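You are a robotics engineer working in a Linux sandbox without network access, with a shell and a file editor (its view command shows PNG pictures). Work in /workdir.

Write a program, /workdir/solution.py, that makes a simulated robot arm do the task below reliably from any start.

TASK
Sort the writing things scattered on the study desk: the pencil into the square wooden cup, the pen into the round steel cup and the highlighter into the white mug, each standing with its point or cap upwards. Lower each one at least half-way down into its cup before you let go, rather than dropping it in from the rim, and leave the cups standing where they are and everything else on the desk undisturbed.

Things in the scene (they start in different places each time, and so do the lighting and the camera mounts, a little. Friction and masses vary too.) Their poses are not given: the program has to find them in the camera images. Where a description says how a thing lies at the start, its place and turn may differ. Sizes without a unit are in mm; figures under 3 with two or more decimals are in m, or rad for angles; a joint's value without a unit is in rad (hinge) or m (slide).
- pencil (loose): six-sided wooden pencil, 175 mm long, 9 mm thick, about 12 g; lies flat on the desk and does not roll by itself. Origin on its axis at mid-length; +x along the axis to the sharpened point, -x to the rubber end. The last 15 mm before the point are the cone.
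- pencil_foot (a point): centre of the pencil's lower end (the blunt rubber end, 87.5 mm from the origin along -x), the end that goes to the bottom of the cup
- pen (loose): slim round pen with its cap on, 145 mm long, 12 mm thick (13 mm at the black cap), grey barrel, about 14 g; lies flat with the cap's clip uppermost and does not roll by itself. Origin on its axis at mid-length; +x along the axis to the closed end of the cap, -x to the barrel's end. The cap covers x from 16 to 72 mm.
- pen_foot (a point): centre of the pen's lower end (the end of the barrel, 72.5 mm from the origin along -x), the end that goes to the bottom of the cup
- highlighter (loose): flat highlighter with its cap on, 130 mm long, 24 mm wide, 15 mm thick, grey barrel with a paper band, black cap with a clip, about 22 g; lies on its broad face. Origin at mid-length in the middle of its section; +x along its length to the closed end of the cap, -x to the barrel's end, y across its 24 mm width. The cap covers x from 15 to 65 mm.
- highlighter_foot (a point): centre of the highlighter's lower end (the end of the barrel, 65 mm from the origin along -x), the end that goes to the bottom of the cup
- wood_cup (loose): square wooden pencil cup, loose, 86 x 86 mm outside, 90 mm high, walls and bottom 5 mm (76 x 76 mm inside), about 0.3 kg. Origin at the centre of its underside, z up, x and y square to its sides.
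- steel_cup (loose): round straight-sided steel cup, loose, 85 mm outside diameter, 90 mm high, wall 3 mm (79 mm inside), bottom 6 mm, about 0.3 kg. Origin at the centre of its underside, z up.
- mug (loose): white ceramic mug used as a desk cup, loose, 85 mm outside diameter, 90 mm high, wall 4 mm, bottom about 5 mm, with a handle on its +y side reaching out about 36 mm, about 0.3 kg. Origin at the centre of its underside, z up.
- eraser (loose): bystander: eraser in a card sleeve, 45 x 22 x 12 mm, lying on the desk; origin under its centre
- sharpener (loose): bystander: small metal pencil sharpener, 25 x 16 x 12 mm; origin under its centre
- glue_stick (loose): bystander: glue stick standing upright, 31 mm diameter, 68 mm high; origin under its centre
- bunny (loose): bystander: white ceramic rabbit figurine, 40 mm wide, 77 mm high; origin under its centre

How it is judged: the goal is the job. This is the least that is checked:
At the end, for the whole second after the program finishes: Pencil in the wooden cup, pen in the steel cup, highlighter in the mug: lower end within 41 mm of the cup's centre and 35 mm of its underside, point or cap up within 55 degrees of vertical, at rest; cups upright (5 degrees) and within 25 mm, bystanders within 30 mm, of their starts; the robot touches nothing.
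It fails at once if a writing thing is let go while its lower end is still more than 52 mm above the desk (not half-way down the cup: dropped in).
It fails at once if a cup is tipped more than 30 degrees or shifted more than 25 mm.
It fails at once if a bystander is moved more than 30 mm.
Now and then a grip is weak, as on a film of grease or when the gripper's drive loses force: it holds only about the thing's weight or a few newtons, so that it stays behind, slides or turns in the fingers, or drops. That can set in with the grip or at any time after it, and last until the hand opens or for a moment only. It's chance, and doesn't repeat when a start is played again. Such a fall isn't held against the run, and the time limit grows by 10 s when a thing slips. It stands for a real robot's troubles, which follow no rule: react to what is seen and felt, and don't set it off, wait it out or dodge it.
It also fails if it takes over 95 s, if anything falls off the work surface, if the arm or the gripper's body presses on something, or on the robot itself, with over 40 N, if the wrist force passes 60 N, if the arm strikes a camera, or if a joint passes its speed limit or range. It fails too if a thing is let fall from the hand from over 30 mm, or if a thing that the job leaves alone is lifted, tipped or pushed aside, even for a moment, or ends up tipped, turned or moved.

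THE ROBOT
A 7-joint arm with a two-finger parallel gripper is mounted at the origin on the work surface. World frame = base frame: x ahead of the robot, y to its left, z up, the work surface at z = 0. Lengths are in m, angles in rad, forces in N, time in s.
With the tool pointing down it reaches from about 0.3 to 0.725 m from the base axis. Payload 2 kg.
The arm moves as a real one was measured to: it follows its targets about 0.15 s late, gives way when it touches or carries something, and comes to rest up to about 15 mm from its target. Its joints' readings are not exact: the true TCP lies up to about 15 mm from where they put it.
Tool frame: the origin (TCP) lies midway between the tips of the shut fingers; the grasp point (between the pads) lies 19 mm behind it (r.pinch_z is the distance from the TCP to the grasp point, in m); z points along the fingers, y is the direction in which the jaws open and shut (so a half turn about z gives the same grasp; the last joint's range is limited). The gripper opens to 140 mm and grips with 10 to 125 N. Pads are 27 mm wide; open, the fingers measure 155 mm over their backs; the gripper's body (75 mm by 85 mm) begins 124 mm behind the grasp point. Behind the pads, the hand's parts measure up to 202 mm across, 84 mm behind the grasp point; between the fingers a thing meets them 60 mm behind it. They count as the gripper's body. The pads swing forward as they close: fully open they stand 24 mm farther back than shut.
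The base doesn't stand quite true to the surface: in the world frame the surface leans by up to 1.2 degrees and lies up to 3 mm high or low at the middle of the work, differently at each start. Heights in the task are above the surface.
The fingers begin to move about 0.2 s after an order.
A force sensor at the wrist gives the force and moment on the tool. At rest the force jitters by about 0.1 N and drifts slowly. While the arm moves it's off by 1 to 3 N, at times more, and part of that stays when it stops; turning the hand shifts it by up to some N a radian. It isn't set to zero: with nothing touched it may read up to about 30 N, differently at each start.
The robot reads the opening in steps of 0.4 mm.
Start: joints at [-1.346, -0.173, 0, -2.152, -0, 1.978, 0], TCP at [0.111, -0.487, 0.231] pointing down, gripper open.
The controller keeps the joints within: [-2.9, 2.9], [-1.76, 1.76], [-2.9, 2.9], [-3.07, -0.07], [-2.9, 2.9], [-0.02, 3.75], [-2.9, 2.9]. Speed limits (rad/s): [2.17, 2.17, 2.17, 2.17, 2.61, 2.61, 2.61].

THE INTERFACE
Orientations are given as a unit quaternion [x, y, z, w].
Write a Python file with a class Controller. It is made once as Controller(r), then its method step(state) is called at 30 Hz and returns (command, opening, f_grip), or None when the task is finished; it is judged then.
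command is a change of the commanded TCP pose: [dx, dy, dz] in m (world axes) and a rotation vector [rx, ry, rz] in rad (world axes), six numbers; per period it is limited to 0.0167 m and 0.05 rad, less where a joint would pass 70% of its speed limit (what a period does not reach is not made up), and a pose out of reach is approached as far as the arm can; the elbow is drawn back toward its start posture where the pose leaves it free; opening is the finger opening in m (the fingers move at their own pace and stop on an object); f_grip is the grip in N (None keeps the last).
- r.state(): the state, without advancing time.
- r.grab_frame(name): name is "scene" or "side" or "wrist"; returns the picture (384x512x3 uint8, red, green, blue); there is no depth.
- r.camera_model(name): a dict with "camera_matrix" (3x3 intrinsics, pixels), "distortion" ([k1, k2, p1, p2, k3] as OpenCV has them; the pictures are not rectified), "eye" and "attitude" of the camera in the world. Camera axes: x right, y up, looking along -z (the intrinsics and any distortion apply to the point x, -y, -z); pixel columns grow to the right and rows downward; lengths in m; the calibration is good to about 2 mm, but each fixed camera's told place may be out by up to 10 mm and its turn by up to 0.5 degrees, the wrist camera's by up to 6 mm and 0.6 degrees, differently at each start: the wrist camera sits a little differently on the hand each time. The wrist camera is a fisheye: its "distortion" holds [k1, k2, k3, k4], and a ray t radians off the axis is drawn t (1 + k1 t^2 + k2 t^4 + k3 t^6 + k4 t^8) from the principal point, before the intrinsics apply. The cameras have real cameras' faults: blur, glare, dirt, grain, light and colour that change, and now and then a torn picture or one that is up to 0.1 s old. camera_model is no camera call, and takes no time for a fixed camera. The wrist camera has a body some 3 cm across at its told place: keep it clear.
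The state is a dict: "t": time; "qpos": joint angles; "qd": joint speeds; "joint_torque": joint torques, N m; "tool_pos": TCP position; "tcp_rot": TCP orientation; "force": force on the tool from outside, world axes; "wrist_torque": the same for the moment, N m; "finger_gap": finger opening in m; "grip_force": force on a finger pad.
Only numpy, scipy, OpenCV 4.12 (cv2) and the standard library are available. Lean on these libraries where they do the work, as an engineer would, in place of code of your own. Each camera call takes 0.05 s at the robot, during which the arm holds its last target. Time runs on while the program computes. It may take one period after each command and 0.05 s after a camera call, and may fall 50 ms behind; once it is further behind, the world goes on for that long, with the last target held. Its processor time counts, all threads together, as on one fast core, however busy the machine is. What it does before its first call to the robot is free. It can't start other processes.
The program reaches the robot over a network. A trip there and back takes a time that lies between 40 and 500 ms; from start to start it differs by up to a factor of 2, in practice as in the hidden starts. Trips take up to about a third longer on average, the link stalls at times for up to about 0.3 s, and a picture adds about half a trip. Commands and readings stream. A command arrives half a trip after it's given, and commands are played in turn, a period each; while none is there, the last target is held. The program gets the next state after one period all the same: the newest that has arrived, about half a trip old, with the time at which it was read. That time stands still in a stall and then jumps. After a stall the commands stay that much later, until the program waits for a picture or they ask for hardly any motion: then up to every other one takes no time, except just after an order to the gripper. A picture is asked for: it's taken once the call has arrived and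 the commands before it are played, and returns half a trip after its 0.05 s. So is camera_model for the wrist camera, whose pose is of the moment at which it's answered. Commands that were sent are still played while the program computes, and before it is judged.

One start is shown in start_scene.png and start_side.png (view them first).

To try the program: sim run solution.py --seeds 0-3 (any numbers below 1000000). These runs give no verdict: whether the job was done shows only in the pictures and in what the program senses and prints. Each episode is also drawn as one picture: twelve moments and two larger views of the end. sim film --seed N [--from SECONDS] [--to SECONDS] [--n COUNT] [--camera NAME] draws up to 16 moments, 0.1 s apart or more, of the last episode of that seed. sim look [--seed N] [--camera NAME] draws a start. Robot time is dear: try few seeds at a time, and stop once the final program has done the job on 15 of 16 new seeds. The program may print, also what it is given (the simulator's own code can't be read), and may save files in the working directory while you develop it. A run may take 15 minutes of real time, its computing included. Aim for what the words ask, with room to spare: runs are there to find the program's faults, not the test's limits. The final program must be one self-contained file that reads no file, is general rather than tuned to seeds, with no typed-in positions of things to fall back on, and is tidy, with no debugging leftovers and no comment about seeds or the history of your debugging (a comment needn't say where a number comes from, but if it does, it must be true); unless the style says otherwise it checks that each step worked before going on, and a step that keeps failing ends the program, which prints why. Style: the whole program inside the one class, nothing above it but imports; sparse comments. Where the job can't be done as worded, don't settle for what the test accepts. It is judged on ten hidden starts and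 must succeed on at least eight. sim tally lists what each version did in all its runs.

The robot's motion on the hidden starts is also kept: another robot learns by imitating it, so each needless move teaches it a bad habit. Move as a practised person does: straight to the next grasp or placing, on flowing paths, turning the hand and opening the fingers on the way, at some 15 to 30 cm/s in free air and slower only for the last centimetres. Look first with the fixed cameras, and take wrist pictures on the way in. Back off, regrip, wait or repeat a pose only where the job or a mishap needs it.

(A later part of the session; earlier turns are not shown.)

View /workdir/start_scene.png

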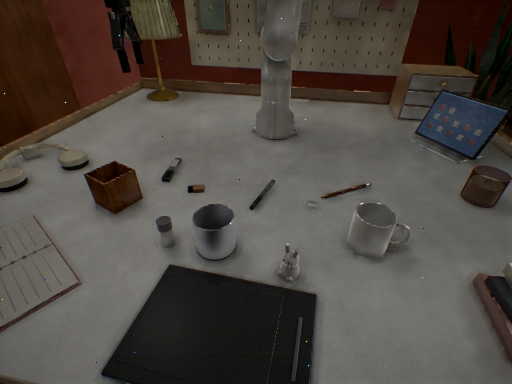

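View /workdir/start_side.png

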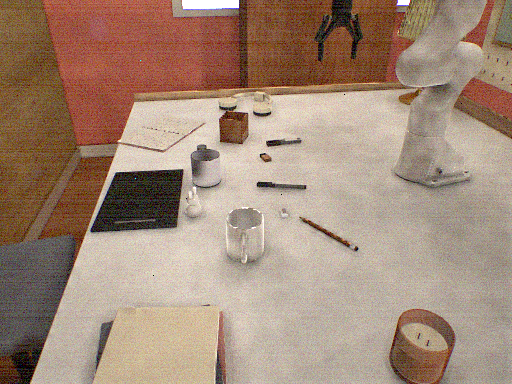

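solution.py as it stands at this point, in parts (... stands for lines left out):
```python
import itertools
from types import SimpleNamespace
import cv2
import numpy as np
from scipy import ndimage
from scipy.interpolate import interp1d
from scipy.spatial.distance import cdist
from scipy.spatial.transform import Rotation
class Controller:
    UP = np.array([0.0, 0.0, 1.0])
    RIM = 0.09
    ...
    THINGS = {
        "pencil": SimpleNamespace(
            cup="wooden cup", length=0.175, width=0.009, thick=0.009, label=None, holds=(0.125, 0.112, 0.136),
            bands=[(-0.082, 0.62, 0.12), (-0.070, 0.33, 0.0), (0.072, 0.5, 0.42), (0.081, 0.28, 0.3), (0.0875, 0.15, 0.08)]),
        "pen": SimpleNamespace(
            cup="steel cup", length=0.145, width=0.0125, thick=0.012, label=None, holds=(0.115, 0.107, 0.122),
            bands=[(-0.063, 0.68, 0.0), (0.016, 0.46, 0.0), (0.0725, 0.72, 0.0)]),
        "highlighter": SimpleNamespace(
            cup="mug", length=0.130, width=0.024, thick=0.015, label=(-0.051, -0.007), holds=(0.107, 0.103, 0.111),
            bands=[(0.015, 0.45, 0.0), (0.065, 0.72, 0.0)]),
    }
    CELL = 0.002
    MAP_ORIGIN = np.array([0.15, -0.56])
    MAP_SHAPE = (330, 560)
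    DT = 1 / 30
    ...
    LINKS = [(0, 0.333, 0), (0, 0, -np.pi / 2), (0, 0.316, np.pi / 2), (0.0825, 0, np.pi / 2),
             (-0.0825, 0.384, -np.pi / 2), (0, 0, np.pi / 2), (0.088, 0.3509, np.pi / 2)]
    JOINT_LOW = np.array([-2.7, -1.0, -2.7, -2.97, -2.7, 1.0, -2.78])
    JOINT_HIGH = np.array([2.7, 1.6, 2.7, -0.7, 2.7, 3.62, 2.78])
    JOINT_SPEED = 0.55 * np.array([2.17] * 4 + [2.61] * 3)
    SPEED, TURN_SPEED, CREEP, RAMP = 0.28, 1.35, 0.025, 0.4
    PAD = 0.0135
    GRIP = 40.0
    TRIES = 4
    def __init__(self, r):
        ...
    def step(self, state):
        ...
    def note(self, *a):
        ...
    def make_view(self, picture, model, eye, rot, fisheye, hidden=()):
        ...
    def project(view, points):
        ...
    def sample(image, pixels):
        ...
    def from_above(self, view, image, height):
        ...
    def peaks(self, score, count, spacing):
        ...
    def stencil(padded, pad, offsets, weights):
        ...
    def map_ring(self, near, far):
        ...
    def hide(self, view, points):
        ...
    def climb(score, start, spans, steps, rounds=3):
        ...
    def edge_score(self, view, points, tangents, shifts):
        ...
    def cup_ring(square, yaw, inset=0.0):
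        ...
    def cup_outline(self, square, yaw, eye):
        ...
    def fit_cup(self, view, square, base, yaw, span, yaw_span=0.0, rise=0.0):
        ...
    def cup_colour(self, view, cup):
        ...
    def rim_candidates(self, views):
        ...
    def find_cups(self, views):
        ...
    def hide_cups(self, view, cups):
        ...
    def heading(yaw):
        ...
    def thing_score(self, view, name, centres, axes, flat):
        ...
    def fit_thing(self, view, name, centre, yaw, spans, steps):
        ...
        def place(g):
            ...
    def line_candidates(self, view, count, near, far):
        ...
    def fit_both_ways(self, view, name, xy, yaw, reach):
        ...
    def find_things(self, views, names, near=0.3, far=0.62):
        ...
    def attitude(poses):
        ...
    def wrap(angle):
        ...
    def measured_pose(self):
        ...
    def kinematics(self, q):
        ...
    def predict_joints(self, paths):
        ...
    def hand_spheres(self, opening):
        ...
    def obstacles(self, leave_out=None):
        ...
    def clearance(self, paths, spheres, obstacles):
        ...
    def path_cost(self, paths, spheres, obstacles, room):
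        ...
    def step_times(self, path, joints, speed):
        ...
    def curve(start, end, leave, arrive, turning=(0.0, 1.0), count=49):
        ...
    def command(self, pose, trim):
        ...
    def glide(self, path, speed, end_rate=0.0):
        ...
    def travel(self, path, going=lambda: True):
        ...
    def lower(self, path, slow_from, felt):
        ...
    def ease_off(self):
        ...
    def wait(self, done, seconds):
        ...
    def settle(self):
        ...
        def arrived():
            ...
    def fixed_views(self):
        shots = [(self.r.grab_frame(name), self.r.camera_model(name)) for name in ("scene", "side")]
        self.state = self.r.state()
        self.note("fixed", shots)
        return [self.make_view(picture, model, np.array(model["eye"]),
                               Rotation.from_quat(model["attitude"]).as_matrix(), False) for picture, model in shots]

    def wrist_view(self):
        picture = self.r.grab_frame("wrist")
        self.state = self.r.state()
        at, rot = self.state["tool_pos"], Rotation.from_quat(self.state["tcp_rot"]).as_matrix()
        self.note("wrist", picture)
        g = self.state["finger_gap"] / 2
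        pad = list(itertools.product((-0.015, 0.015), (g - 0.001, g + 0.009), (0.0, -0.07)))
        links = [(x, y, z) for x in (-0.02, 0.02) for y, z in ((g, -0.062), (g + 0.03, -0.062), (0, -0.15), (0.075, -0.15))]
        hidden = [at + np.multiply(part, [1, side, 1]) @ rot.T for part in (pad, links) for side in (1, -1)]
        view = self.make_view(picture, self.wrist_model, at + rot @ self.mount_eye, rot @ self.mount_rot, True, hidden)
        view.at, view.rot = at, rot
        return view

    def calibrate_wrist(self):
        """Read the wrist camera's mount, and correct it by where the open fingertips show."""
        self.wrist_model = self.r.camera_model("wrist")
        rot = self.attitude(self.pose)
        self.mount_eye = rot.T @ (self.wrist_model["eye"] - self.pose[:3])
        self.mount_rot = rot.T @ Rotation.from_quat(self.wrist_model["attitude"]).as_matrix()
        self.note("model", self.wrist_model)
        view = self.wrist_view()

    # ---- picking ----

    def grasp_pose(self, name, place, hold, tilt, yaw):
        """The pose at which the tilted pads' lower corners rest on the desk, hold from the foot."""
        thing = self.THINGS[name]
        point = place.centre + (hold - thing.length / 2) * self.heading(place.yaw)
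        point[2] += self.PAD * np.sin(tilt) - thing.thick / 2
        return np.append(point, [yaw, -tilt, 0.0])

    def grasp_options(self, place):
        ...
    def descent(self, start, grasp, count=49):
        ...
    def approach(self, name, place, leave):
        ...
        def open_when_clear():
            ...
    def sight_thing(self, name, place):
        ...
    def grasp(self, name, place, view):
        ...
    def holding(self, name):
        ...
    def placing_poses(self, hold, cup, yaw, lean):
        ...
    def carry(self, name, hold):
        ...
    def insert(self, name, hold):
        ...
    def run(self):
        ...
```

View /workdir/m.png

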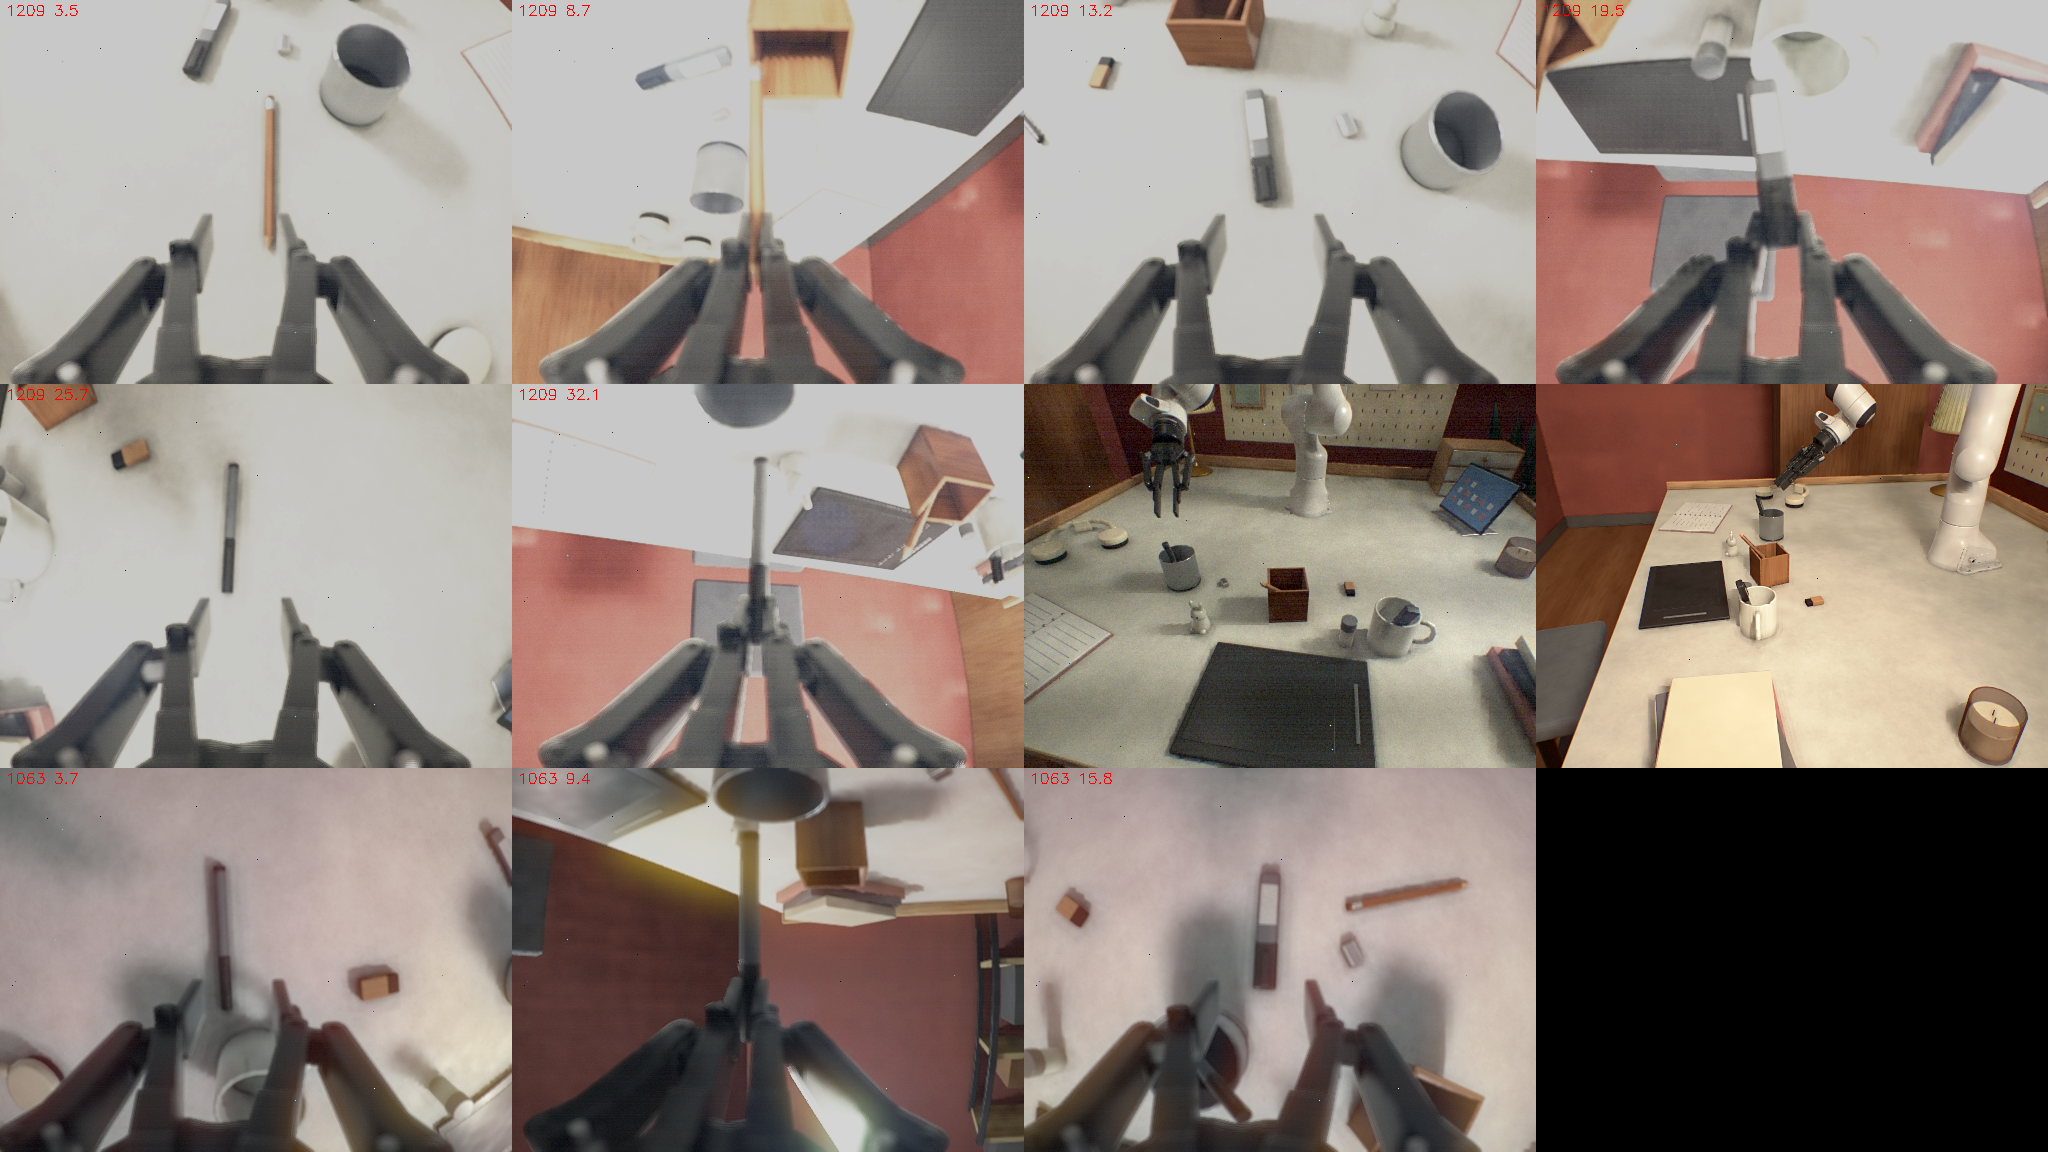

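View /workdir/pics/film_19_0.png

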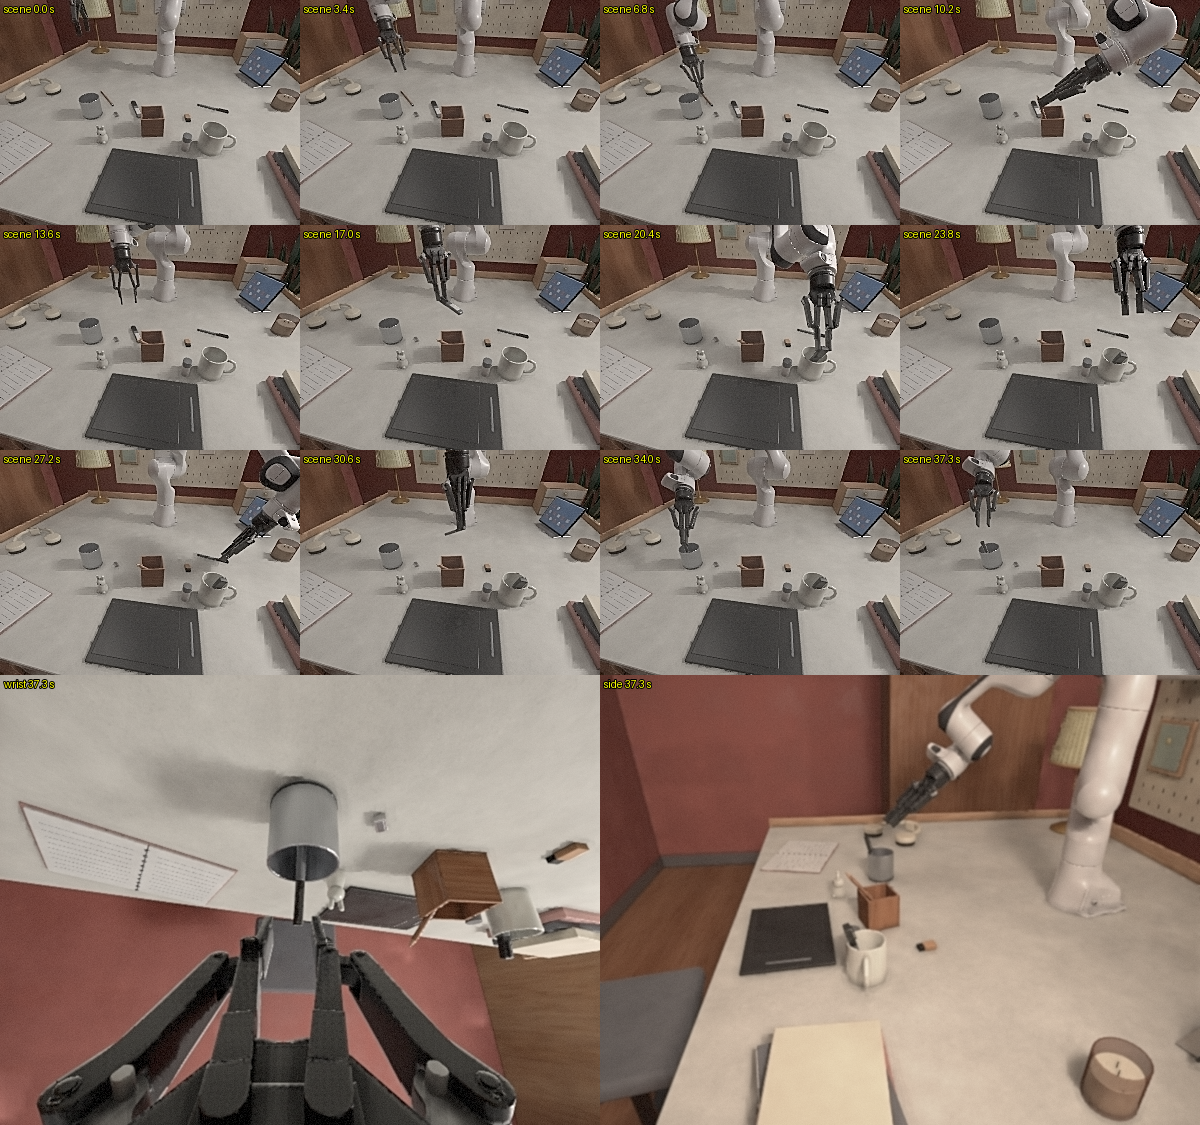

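```bash
cd /workdir; cat > dev/plot.py <<'E'
import sys,pickle,cv2,numpy as np
sys.path.insert(0,'.'); from solution import *
C=Controller(None)
log,notes=pickle.load(open(f'dev/data/r_{sys.argv[1]}.pkl','rb'))
t0,t1=(float(sys.argv[2]),float(sys.argv[3])) if len(sys.argv)>2 else (0,log[-1][0]['t'])
t=np.array([l[0]['t'] for l in log]); G=lambda k:np.array([l[0][k] for l in log])
P=np.array([l[1] for l in log]); T=np.array([l[2] for l in log])
er=Rotation.from_matrix(Rotation.from_quat(G('tcp_rot')).as_matrix()@C.attitude(P).transpose(0,2,1)).as_rotvec()
rows=[('pos',G('tool_pos'),-.4,.7),('err mm',(G('tool_pos')-P[:,:3])*1e3,-25,25),('rot err deg',er*57.3,-6,6),('force',G('force')-G('force')[0],-10,20),('q',G('qpos'),-3.2,3.8),('qd',G('qd'),-2,2),('gap,grip',np.c_[G('finger_gap')*1e3,G('grip_force')],0,60)]
W,H=1900,190; im=np.full((H*len(rows),W,3),255,'u1'); X=lambda t:(t-t0)/(t1-t0)*W
for r,(n,y,lo,hi) in enumerate(rows):
    Y=lambda v:r*H+H-np.clip((v-lo)/(hi-lo),0,1)*H
    cv2.line(im,(0,int(Y(0))),(W,int(Y(0))),(200,200,200)); cv2.line(im,(0,r*H),(W,r*H),(0,0,0)); cv2.putText(im,f'{n} {lo}..{hi}',(2,r*H+14),0,.45,(0,0,0))
    for k in range(y.shape[1]): cv2.polylines(im,[np.c_[X(t),Y(y[:,k])].astype('i4')],False,[(0,0,255),(0,160,0),(255,0,0),(0,170,200),(200,0,200),(200,170,0),(0,0,0)][k],1,cv2.LINE_AA)
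for k,a,st,p in notes:
    if k in('wrist','touch','closed','bottom','approach'): x=int(X(st['t'])); cv2.line(im,(x,0),(x,im.shape[0]),(170,170,170)); cv2.putText(im,f"{k[:3]}{st['t']:.1f}",(x,30+12*(len(k)%4)),0,.35,(0,0,0))
cv2.imwrite('p.png',im)
E
python3 dev/plot.py 1063380; mv p.png p1.png;  python3 dev/plot.py 1209496
```

View /workdir/p.png

View /workdir/p1.png

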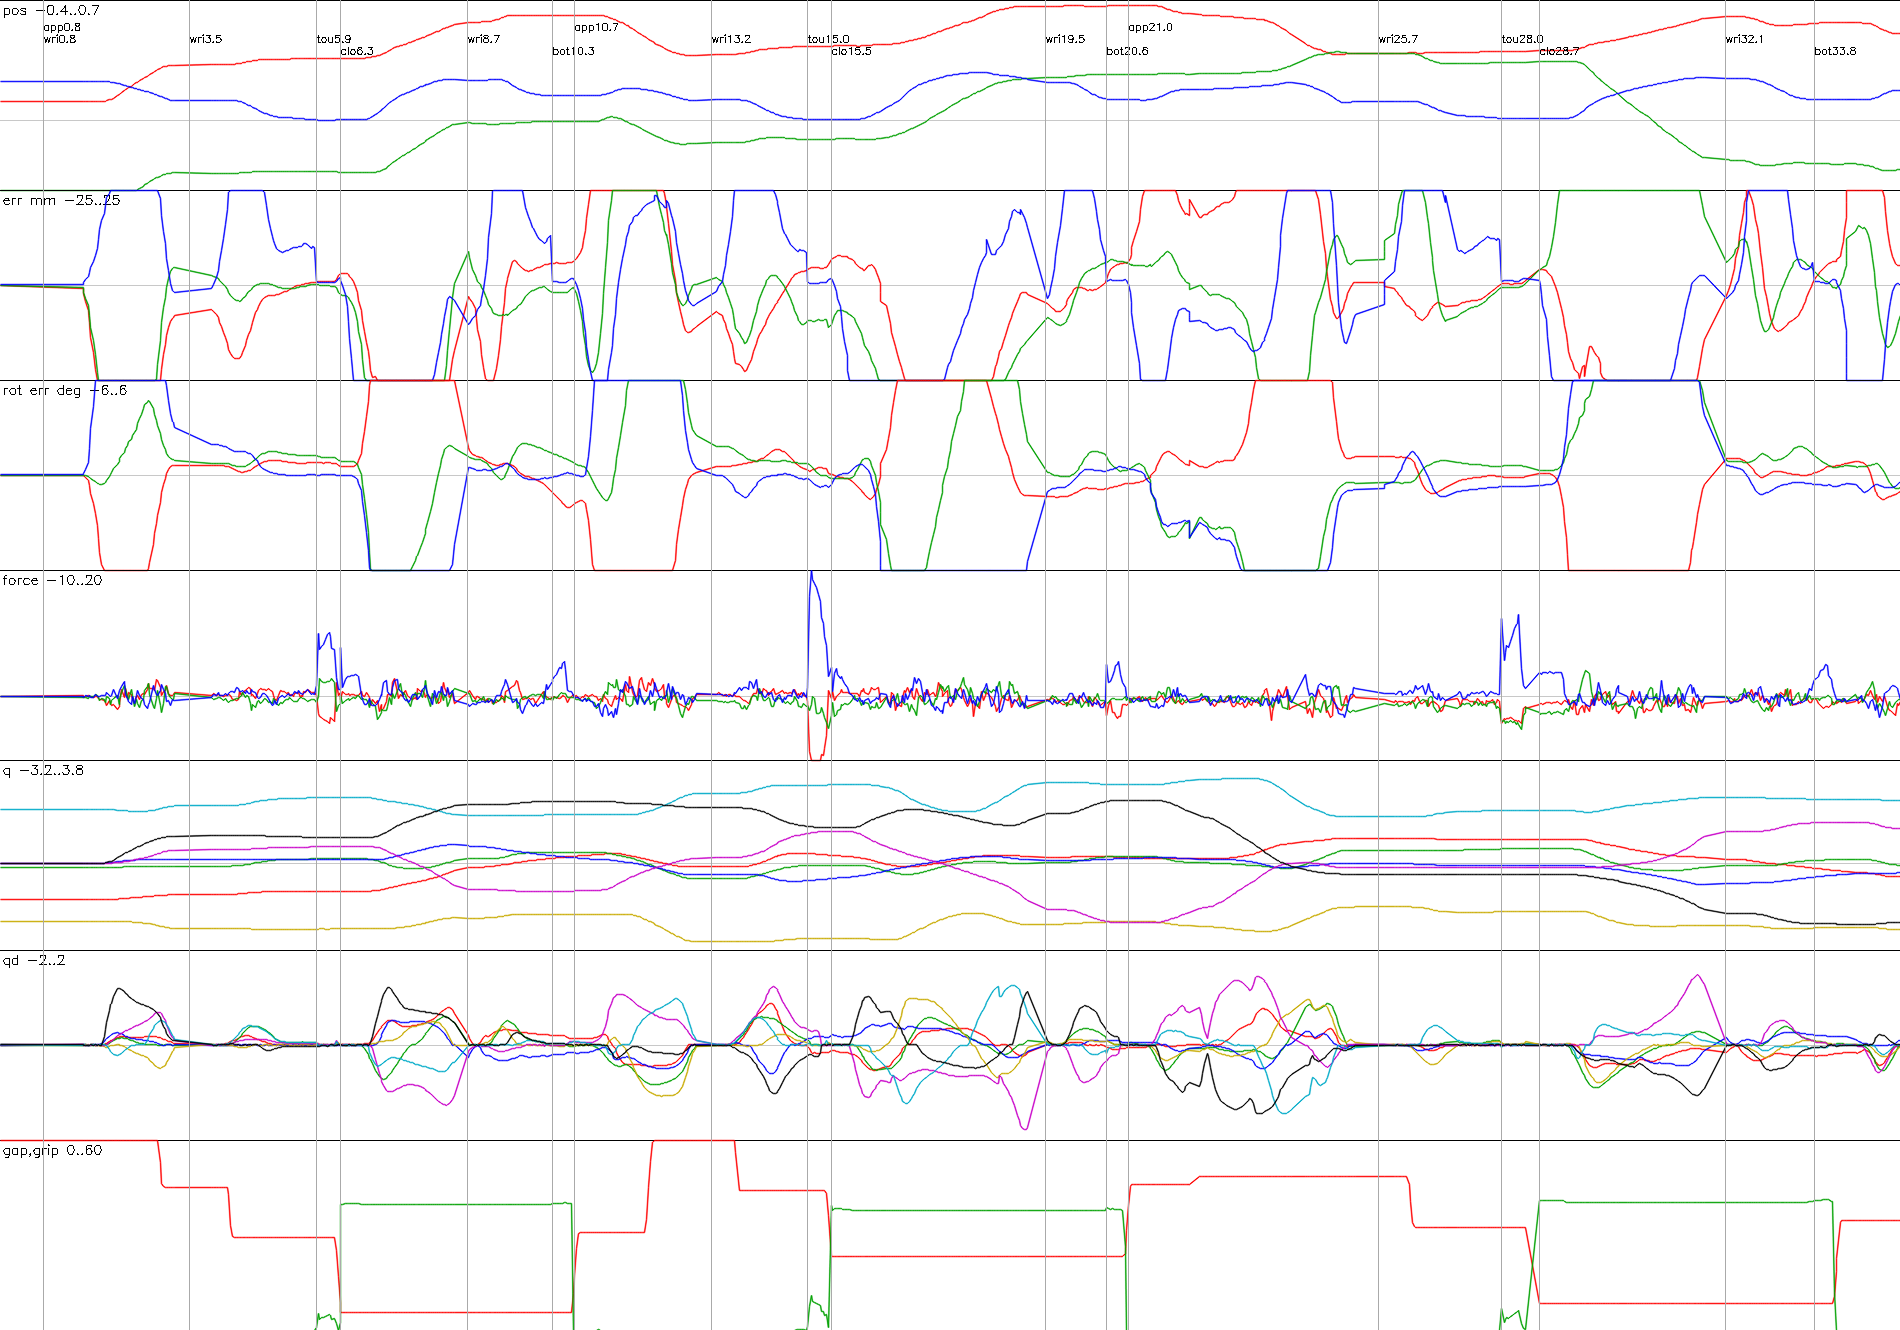

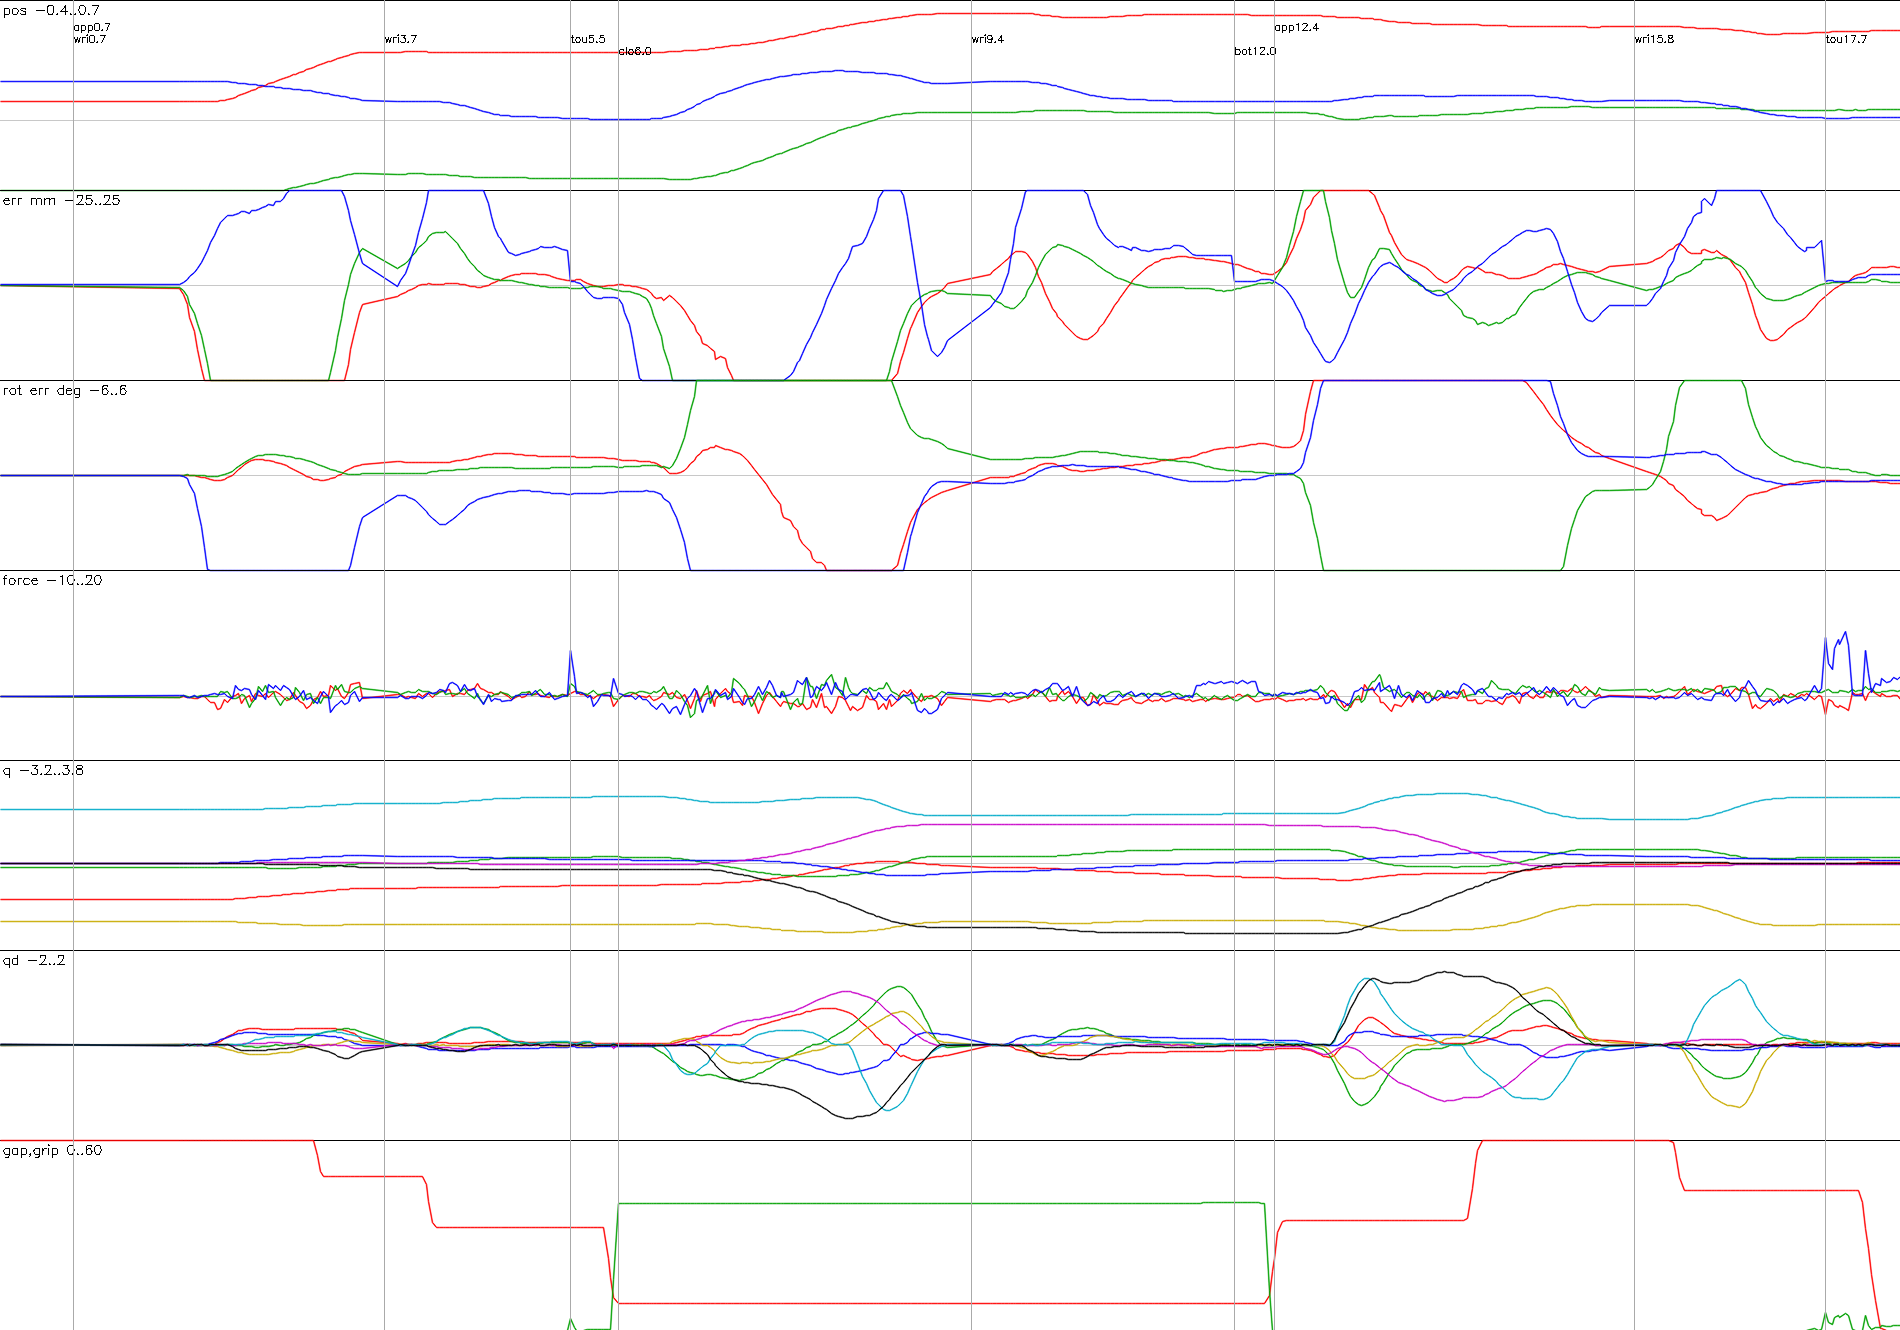

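```bash
cd /workdir; sim film --seed 1 --from 16.4 --to 18.5 --n 6 --camera wrist; sim film --seed 0 --from 9.3 --to 11.5 --n 9 --camera wrist
```

```text
picture: /workdir/pics/part_1_1.png
picture: /workdir/pics/part_2_0.png
```

View /workdir/pics/part_1_1.png

View /workdir/pics/part_2_0.png

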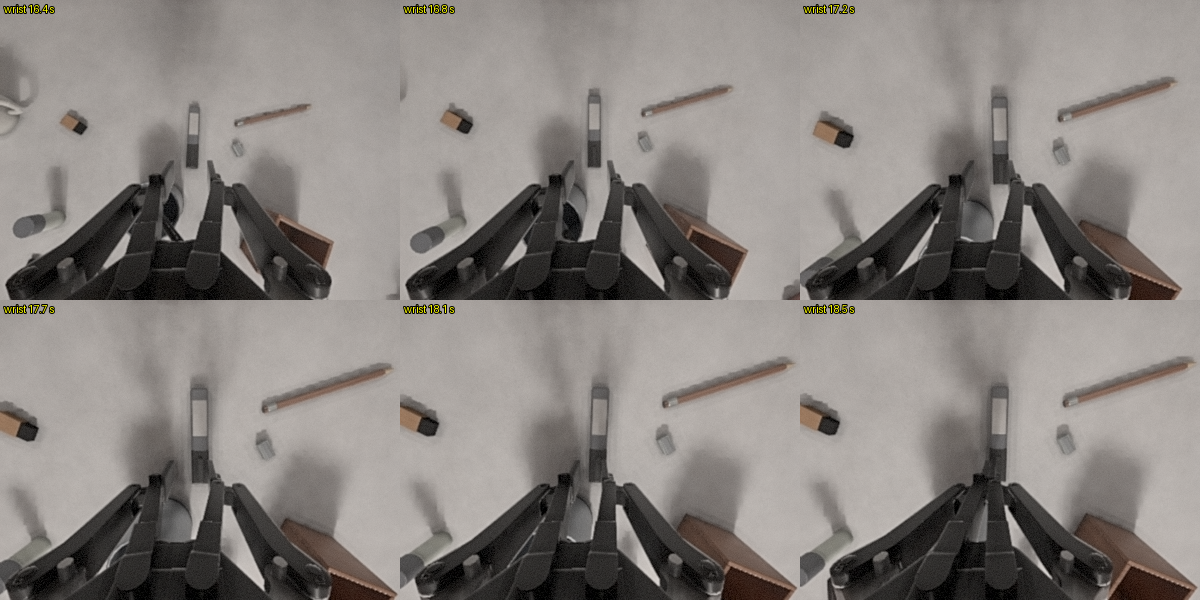

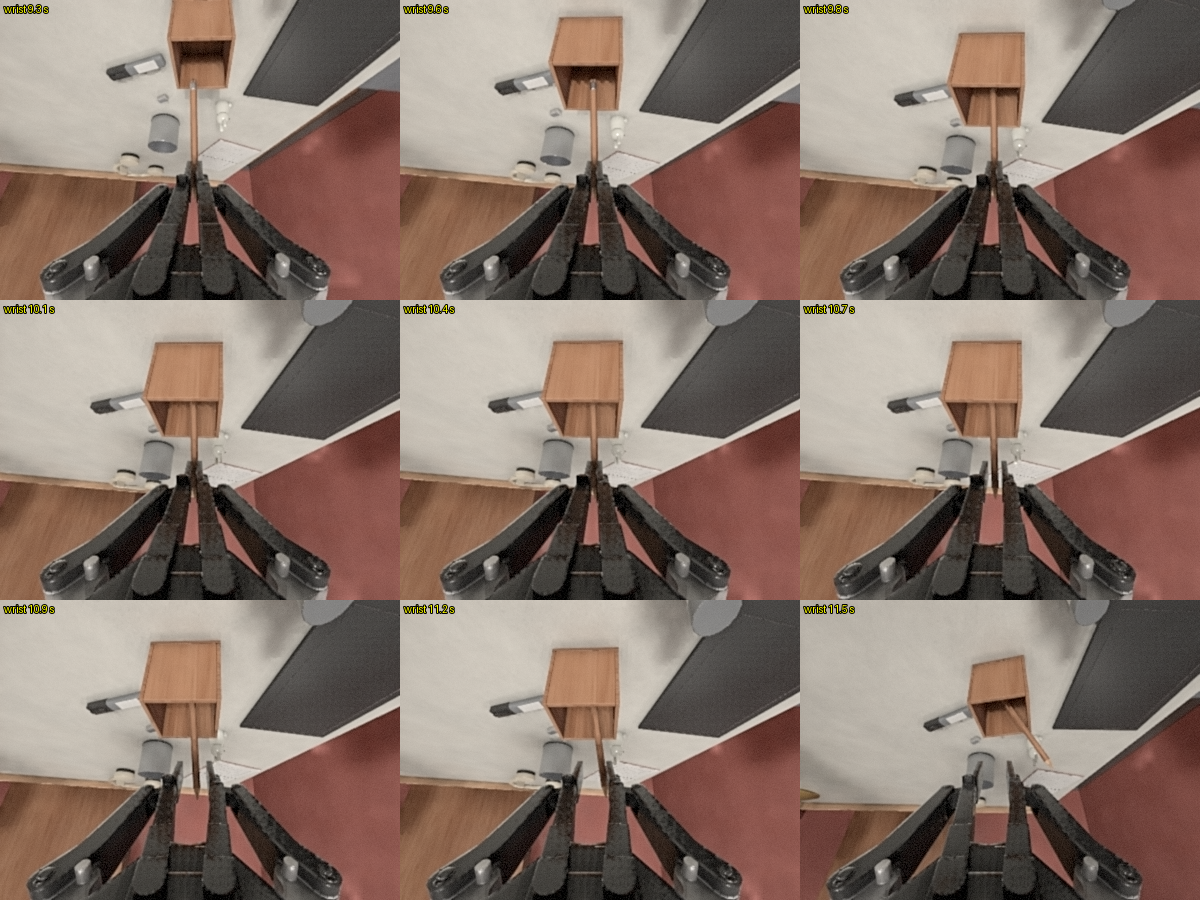

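```bash
cd /workdir; cat > dev/caltail.py <<'E'

Logged=Controller
class Controller(Logged):
    def run(self):
        self.pose, self.trim, self.bias = np.zeros(6), np.zeros(3), np.zeros(3)
        self.pose, self.home, self.just_filled = self.measured_pose(), np.array(self.state["qpos"]), None
        views = self.fixed_views(); self.calibrate_wrist(); self.cups = self.find_cups(views)
        for c in self.cups.values(): c.extras=[]
        rng=np.random.default_rng(int(views[0].eye[0]*1e6)); self.opening=.03
        cs=sorted(self.cups.values(),key=lambda c:c.base[1])
        for i in range(18):
            c=cs[i//6]; b=np.arctan2(c.base[1],c.base[0]); paths=[]
            want=[(-2.3,-.3),(-1.1,-.3),(-.9,.7),(0,0),(.9,.7),(1.9,-.3)][i%6 if i//6!=1 else 5-i%6]
            for k in range(40):
                p=np.array([0,0,0,b+want[0]+rng.normal()*.25,want[1]+rng.normal()*.15,0]); R=self.attitude(p)
                ray=R@self.mount_rot@np.array([rng.uniform(-.5,.5),rng.uniform(.1,.4),-1]); ray/=np.linalg.norm(ray)
                p[:3]=c.base+[0,0,.05]-ray*rng.uniform(.36,.44)-R@self.mount_eye
                if p[2]>.15 and np.hypot(*p[:2])<.7: paths.append(self.curve(self.pose,p,.03*self.UP,.03*self.UP))
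            if not paths: continue
            paths=np.array(paths); cost=self.path_cost(paths,self.hand_spheres(.03),self.obstacles(),.05)
            if cost.min()>5: continue
            yield from self.travel(paths[cost.argmin()]); yield from self.wait(lambda:False,.8)
            self.wrist_view()
E
cat solution.py dev/tail.py dev/caltail.py > dev/cal.py; sim run dev/cal.py --seeds 3-4
```

```text
seed 3: ran (42.99 s, 0.93 s of it while the program computed)
  peaks (forces smoothed over 0.04 s; joint_speed as a share of its limit): {'wrist_N': 4.17, 'joint_speed': 0.56}
  printed:
    key 1183841
seed 4: ran (43.19 s, 0.91 s of it while the program computed)
  peaks (forces smoothed over 0.04 s; joint_speed as a share of its limit): {'wrist_N': 3.46, 'joint_speed': 0.56}
  printed:
    key 1464227
seed 3 drawn, picture: /workdir/pics/film_21_3.png
seed 4 drawn, picture: /workdir/pics/film_21_4.png
2 run
```

```bash
cd /workdir; mv dev/data/r_1183841.pkl dev/data/cal3.pkl; mv dev/data/r_1464227.pkl dev/data/cal4.pkl
cat > dev/rep.py <<'E'
import sys,pickle,time; sys.path.insert(0,'/workdir')
from solution import *
np.set_printoptions(precision=3,suppress=True,linewidth=220)
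class R_:
    def grab_frame(s,n): return s.pic if n=='wrist' else s.fixed[n=='side'][0]
    def camera_model(s,n): return s.model if n=='wrist' else s.fixed[n=='side'][1]
    def state(s): return s.st
def load(f):
    log,notes=pickle.load(open(f,'rb')); r=R_(); C=Controller(r)
    r.fixed=notes[0][1][0]; r.model=notes[1][1][0]; r.pic=notes[2][1][0]; r.st=C.state=notes[2][2]
    C.pose=np.zeros(6); C.pose=C.measured_pose(); C.trim=np.zeros(3); C.bias=np.zeros(3); C.home=r.st['qpos']; C.calibrate_wrist()
    return C,r,log,notes
def at(C,n):
    C.r.pic=n[1][0]; C.r.st=C.state=n[2]; C.pose=n[3]
E
cat > dev/cal1.py <<'E'
from rep import *
obs=[];ims=[]
for si,f in enumerate(('cal3','cal4')):
    C,r,log,notes=load(f'/workdir/dev/data/{f}.pkl'); cups=C.find_cups(C.fixed_views())
    for n in [n for n in notes if n[0]=='wrist'][1:]:
        at(C,n); v=C.wrist_view(); im=v.rgb[:,:,::-1].astype('u1').copy()
        for ci,c in enumerate(cups.values()):
            px=C.project(v,C.cup_outline(c.square,c.yaw,v.eye-c.base)[0]+c.base)
            if C.sample(v.valid,px[None]).mean()<.85: continue
            s=C.fit_cup(v,c.square,c.base,c.yaw,.048,0,.008); s=C.fit_cup(v,c.square,s.base,c.yaw,.009,.12,.016)
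            if s.score>.55:
                obs.append((si,ci,n[2]['qpos'],v.rot.T@(s.base+[0,0,.06]-v.at),c.base,s.score)); print(si,ci,n[3][3:5],(s.base-c.base)*1e3,round(s.score,2))
    
pickle.dump(obs,open('/workdir/dev/data/obs.pkl','wb'))
E
cat > dev/cal2.py <<'E'
from rep import *
from scipy.optimize import least_squares
obs=pickle.load(open('/workdir/dev/data/obs.pkl','rb')); C=Controller(None); eye=np.array([-.0745,-.0077,-.2248])
for si in (0,1):
    O=[o for o in obs if o[0]==si]; q=np.array([o[2] for o in O]); p=np.array([o[3] for o in O]); ci=np.array([o[1] for o in O]); c0=np.array([[o[4] for o in O if o[1]==k][0] for k in range(3)])
    def res(x,raw=False):
        F=C.kinematics(q+x[:7])[0]; pp=Rotation.from_rotvec(x[7:10]).apply(p-eye)*(1+x[13])+eye+x[10:13]
        w=np.einsum('nij,nj->ni',F[:,:3,:3],pp)+F[:,:3,3]-[0,0,.06]; e=w-c0[ci]-x[14:].reshape(3,3)[ci]
        if raw: return e
        return np.r_[e.ravel()/.002,x[:7]/.03,x[7:10]/.006,x[10:13]/.003,x[13]/.01,x[14:]/np.tile([.006,.006,.004],3)]
    s=least_squares(res,np.zeros(23),loss='soft_l1'); x=s.x; sd=np.sqrt(np.diag(np.linalg.inv(s.jac.T@s.jac)))
    print(len(O),'dq',x[:7]*1e3,'\n sd',sd[:7]*1e3,'\n mount',x[7:14]*1e3,'cups',x[14:]*1e3,'rms',res(x,True).std(0)*1e3,res(0*x,True).std(0)*1e3)
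E
cd dev; python3 cal1.py; python3 cal2.py
```

```text
0 0 [-2.507 -0.578] [-15.   -11.25 -11.  ] 0.87
0 0 [-2.029 -0.099] [ -6.75 -19.5   -2.  ] 0.73
0 0 [-1.564  0.593] [  1.5 -12.    8. ] 0.81
0 0 [-0.892  0.165] [  0.75 -21.   -10.  ] 0.71
0 0 [0.083 0.336] [ -5.25 -18.     3.  ] 0.76
0 2 [0.083 0.336] [  2.25 -10.5  -10.  ] 0.76
0 0 [ 1.091 -0.101] [  3.75 -15.75  10.  ] 0.72
0 2 [ 1.747 -0.13 ] [10.5  -9.75 -5.  ] 0.77
0 2 [1.134 0.605] [ -0.75 -13.5   -4.  ] 0.76
0 2 [0.606 0.359] [  6.75  -9.   -12.  ] 0.72
0 0 [-0.61   0.601] [  3.   -12.75   5.  ] 0.61
0 2 [-0.61   0.601] [ 4.5  -5.25  3.  ] 0.67
0 2 [-0.921 -0.124] [  3.75 -13.5  -11.  ] 0.72
0 2 [-1.928 -0.231] [ -5.25  -9.   -19.  ] 0.8
0 1 [-2.084 -0.483] [  3.75   0.75 -17.  ] 0.87
0 1 [-1.291 -0.202] [ 10.5  -11.25 -11.  ] 0.89
0 1 [-0.964  0.302] [17.25 -6.   -1.  ] 0.89
0 1 [-0.144  0.061] [15.   -9.75  0.  ] 0.91
0 2 [-0.144  0.061] [ 12.   -18.75  -1.  ] 0.57
0 1 [1.123 0.326] [15. -3. -5.] 0.82
0 1 [ 2.142 -0.078] [20.25  0.75 -9.  ] 0.92
1 1 [-2.552 -0.425] [ 12.75  -3.75 -22.  ] 0.85
1 1 [-2.062 -0.198] [ 12.   -7.5 -22. ] 0.87
1 1 [-1.476  0.608] [15.   -3.75 11.  ] 0.91
1 0 [-0.63   0.359] [ 15.75 -11.25  -7.  ] 0.74
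1 1 [-0.63   0.359] [ 15.   -12.75   3.  ] 0.87
1 0 [-0.042  0.518] [ 15.   -12.75  -7.  ] 0.82
1 1 [-0.042  0.518] [ 22.5  -12.75 -11.  ] 0.85
1 1 [ 1.157 -0.173] [ 18.75 -10.5    2.  ] 0.87
1 0 [ 1.938 -0.331] [18.75 -7.5   6.  ] 0.79
1 0 [1.256 0.698] [  7.5 -13.5  -2. ] 0.79
1 0 [-0.135  0.178] [ 15. -15.  -8.] 0.76
1 1 [-0.135  0.178] [ 15.   -15.75   2.  ] 0.9
1 0 [-0.733  0.678] [ 18.75 -11.25   3.  ] 0.8
1 1 [-0.733  0.678] [20.25 -7.5  10.  ] 0.93
1 0 [-1.034 -0.217] [  9.   -15.75  -6.  ] 0.77
1 0 [-2.098 -0.09 ] [  8.25 -15.75  -4.  ] 0.85
1 2 [-1.652 -0.442] [ 12.75  -0.75 -26.  ] 0.81
1 2 [-1.132 -0.079] [ 19.5   -9.75 -10.  ] 0.75
1 2 [-0.812  0.416] [27.  -7.5  0. ] 0.7
1 2 [0.218 0.236] [27.75 -9.   -1.  ] 0.7
1 2 [1.086 0.575] [32.25  0.   -5.  ] 0.71
1 2 [ 1.961 -0.265] [32.25  0.   -7.  ] 0.74
21 dq [-12.113   6.59   17.268   9.299  24.145 -20.512 -10.867] 
 sd [13.967  9.908 13.143  9.962  3.141  6.453  8.204] 
 mount [ -4.848  -2.307  -1.106  -1.582  -4.235   2.262 -20.667] cups [-3.011 -1.781  4.212  2.929  5.16  -1.168 -1.05   1.057 -1.404] rms [1.479 2.3   3.972] [8.507 5.896 7.716]
22 dq [ -8.517  17.861  10.339   5.945  25.48  -18.825 -10.698] 
 sd [10.034 10.986  7.928 11.209  3.745  8.609  9.476] 
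 mount [  5.317  -1.605  -0.547   1.204  -0.367  -1.398 -33.189] cups [ 4.134 -3.037  2.806  8.301  5.516  0.688  8.798 -1.348 -2.464] rms [2.484 1.984 4.828] [6.869 4.957 9.481]
```

```bash
cd /workdir; python3 - <<'E'
s=open('solution.py').read()
s=s.replace('''        self.note("model", self.wrist_model)
        view = self.wrist_view()
''','''        self.note("model", self.wrist_model)
        view = self.wrist_view(mask=False)
        corners = np.array([(-self.PAD, 0.0775, -0.056), (-self.PAD, 0.0775, -0.024), (-self.PAD, 0.07, -0.024),
                            (self.PAD, 0.07, -0.024), (self.PAD, 0.07, -0.056)])
        edges = [np.linspace(a, b, n + 2)[1:-1] for a, b, n in zip(corners, corners[1:], (8, 4, 10, 8))]
        outline = np.array([np.vstack(edges), np.vstack([np.gradient(e, axis=0) * 300 for e in edges])])
        points, tangents = np.hstack([outline, outline * [1, -1, 1]]) @ view.rot.T
        shift, score = self.climb(lambda g: self.edge_score(view, points + view.at, tangents, g @ view.rot.T),
                                  np.zeros(3), (0.009, 0.009, 0.008), (0.001, 0.001, 0.002), 1)
        self.note("mount", shift * 1000, score)
        if score > 0.5:
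            self.mount_eye -= shift
''')
s=s.replace("def wrist_view(self):","def wrist_view(self, mask=True):").replace("for part in (pad, links) for side in (1, -1)]","for part in (pad, links) for side in (1, -1) if mask]")
open('solution.py','w').write(s)
E
cat > dev/cal3.py <<'E'
from rep import *
obs=pickle.load(open('/workdir/dev/data/obs.pkl','rb')); obs=[o for o in obs if o[0]<2]
for i in range(16):
    P=pickle.load(open(f'/workdir/dev/data/s{i}.pkl','rb'))[1]; r=R_(); C=Controller(r); C.note=lambda k,*a: print(i,a) if k=='mount' else 0
    r.fixed=[(P[k][1],P[k][2]) for k in (0,1)]; r.model=P[2][2]; r.pic=P[2][1]; r.st=C.state=P[2][4]
    C.pose=np.zeros(6); C.pose=C.measured_pose(); C.calibrate_wrist(); C.mount_eye=np.array([-.0745,-.0077,-.2248])
    cups=C.find_cups(C.fixed_views()); r.pic=P[3][1]; r.st=P[3][3]; v=C.wrist_view()
    for ci,c in enumerate(cups.values()):
        s=C.fit_cup(v,c.square,c.base+[.01,-.02,0],c.yaw,.036,0,.008); s=C.fit_cup(v,c.square,s.base,c.yaw,.009,.12,.016)
        if s.score>.55: obs.append((i+2,ci,r.st['qpos'],v.rot.T@(s.base+[0,0,.06]-v.at),c.base,s.score))
from scipy.optimize import least_squares
eye=np.array([-.0745,-.0077,-.2248]); S=np.array([o[0] for o in obs]); ci=np.array([o[1] for o in obs]); q,p,c0=(np.array([o[k] for o in obs]) for k in (2,3,4))
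def res(x,raw=False):
    dq,sc=x[:7],x[7]; m=x[8:].reshape(18,12)[S]
    F=C.kinematics(q+dq)[0]; pp=Rotation.from_rotvec(m[:,:3]).apply(p-eye)*(1+sc)+eye+m[:,3:6]
    w=np.einsum('nij,nj->ni',F[:,:3,:3],pp)+F[:,:3,3]-[0,0,.06]; e=w-c0-m[:,6:9]-m[:,9:]*(ci-1)[:,None]
    ray=np.einsum('nij,nj->ni',F[:,:3,:3],p-eye); ray/=np.linalg.norm(ray,axis=1)[:,None]
    if raw: return e
    e=e-.7*ray*(e*ray).sum(1)[:,None]
    return np.r_[(e/np.where(S<2,.0015,.003)[:,None]).ravel(),dq/.015,sc/.03,(x[8:].reshape(18,12)/[.005,.005,.005,.003,.003,.003,.006,.006,.002,.003,.003,.003]).ravel()]
s=least_squares(res,np.zeros(8+216),loss='soft_l1'); x=s.x; sd=np.sqrt(np.diag(np.linalg.inv(s.jac.T@s.jac)))
print(len(obs),x[:8]*1e3,sd[:8]*1e3,res(x,True).std(0)*1e3); print(x[8:].reshape(18,12)[:2]*1e3, x[8:].reshape(18,12).mean(0)*1e3)
F0,F1=C.kinematics(q)[0],C.kinematics(q+x[:7])[0]; print(np.percentile(np.linalg.norm((F1-F0)[:,:3,3],axis=1),[5,50,95])*1e3)
E
cd dev; python3 cal3.py
```

```text
0 (array([ 5. , -0.5, -3. ]), np.float32(0.96903914))
1 (array([ 4.,  5., -2.]), np.float32(0.97908247))
2 (array([ 5.5, -1. ,  1. ]), np.float32(0.9028352))
3 (array([ 1.5,  1. , -4. ]), np.float32(0.9767916))
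4 (array([0.5, 1. , 3. ]), np.float32(0.9769498))
5 (array([-3.5, -1. ,  1. ]), np.float32(0.9297941))
6 (array([ 2.5, -1. , -6. ]), np.float32(0.96217144))
7 (array([ 2.,  2., -4.]), np.float32(0.9040643))
8 (array([ 3. ,  2.5, -2. ]), np.float32(0.92356783))
9 (array([ 1.5, -1.5, -3. ]), np.float32(0.8932355))
10 (array([5. , 4.5, 2. ]), np.float32(0.9686394))
11 (array([ 6., -2.,  0.]), np.float32(0.96074957))
12 (array([-0.5,  1.5, -5. ]), np.float32(0.9676848))
13 (array([ 1. , -2.5, -2. ]), np.float32(0.95641243))
14 (array([ 3.5, -0.5, -2. ]), np.float32(0.95854074))
15 (array([ 1.,  6., -4.]), np.float32(0.8695251))
88 [  0.051  13.609   8.597   3.093  25.095 -14.627 -11.234 -27.334] [4.99  4.989 5.052 5.336 1.733 3.742 3.585 3.113] [3.014 4.308 7.225]
[[ 0.798 -0.225 -0.821 -1.372 -1.588  1.978 -2.794  3.542 -3.157  0.172  1.406 -0.646]
 [ 3.673  1.928  9.423 -0.71  -0.339 -3.602  8.935  2.01  -0.232  1.233  0.205 -1.917]] [ 0.399 -0.105  0.123 -0.207 -0.095  0.549  0.519 -0.349  0.036  0.29   0.909 -0.705]
[11.559 15.062 15.936]
```

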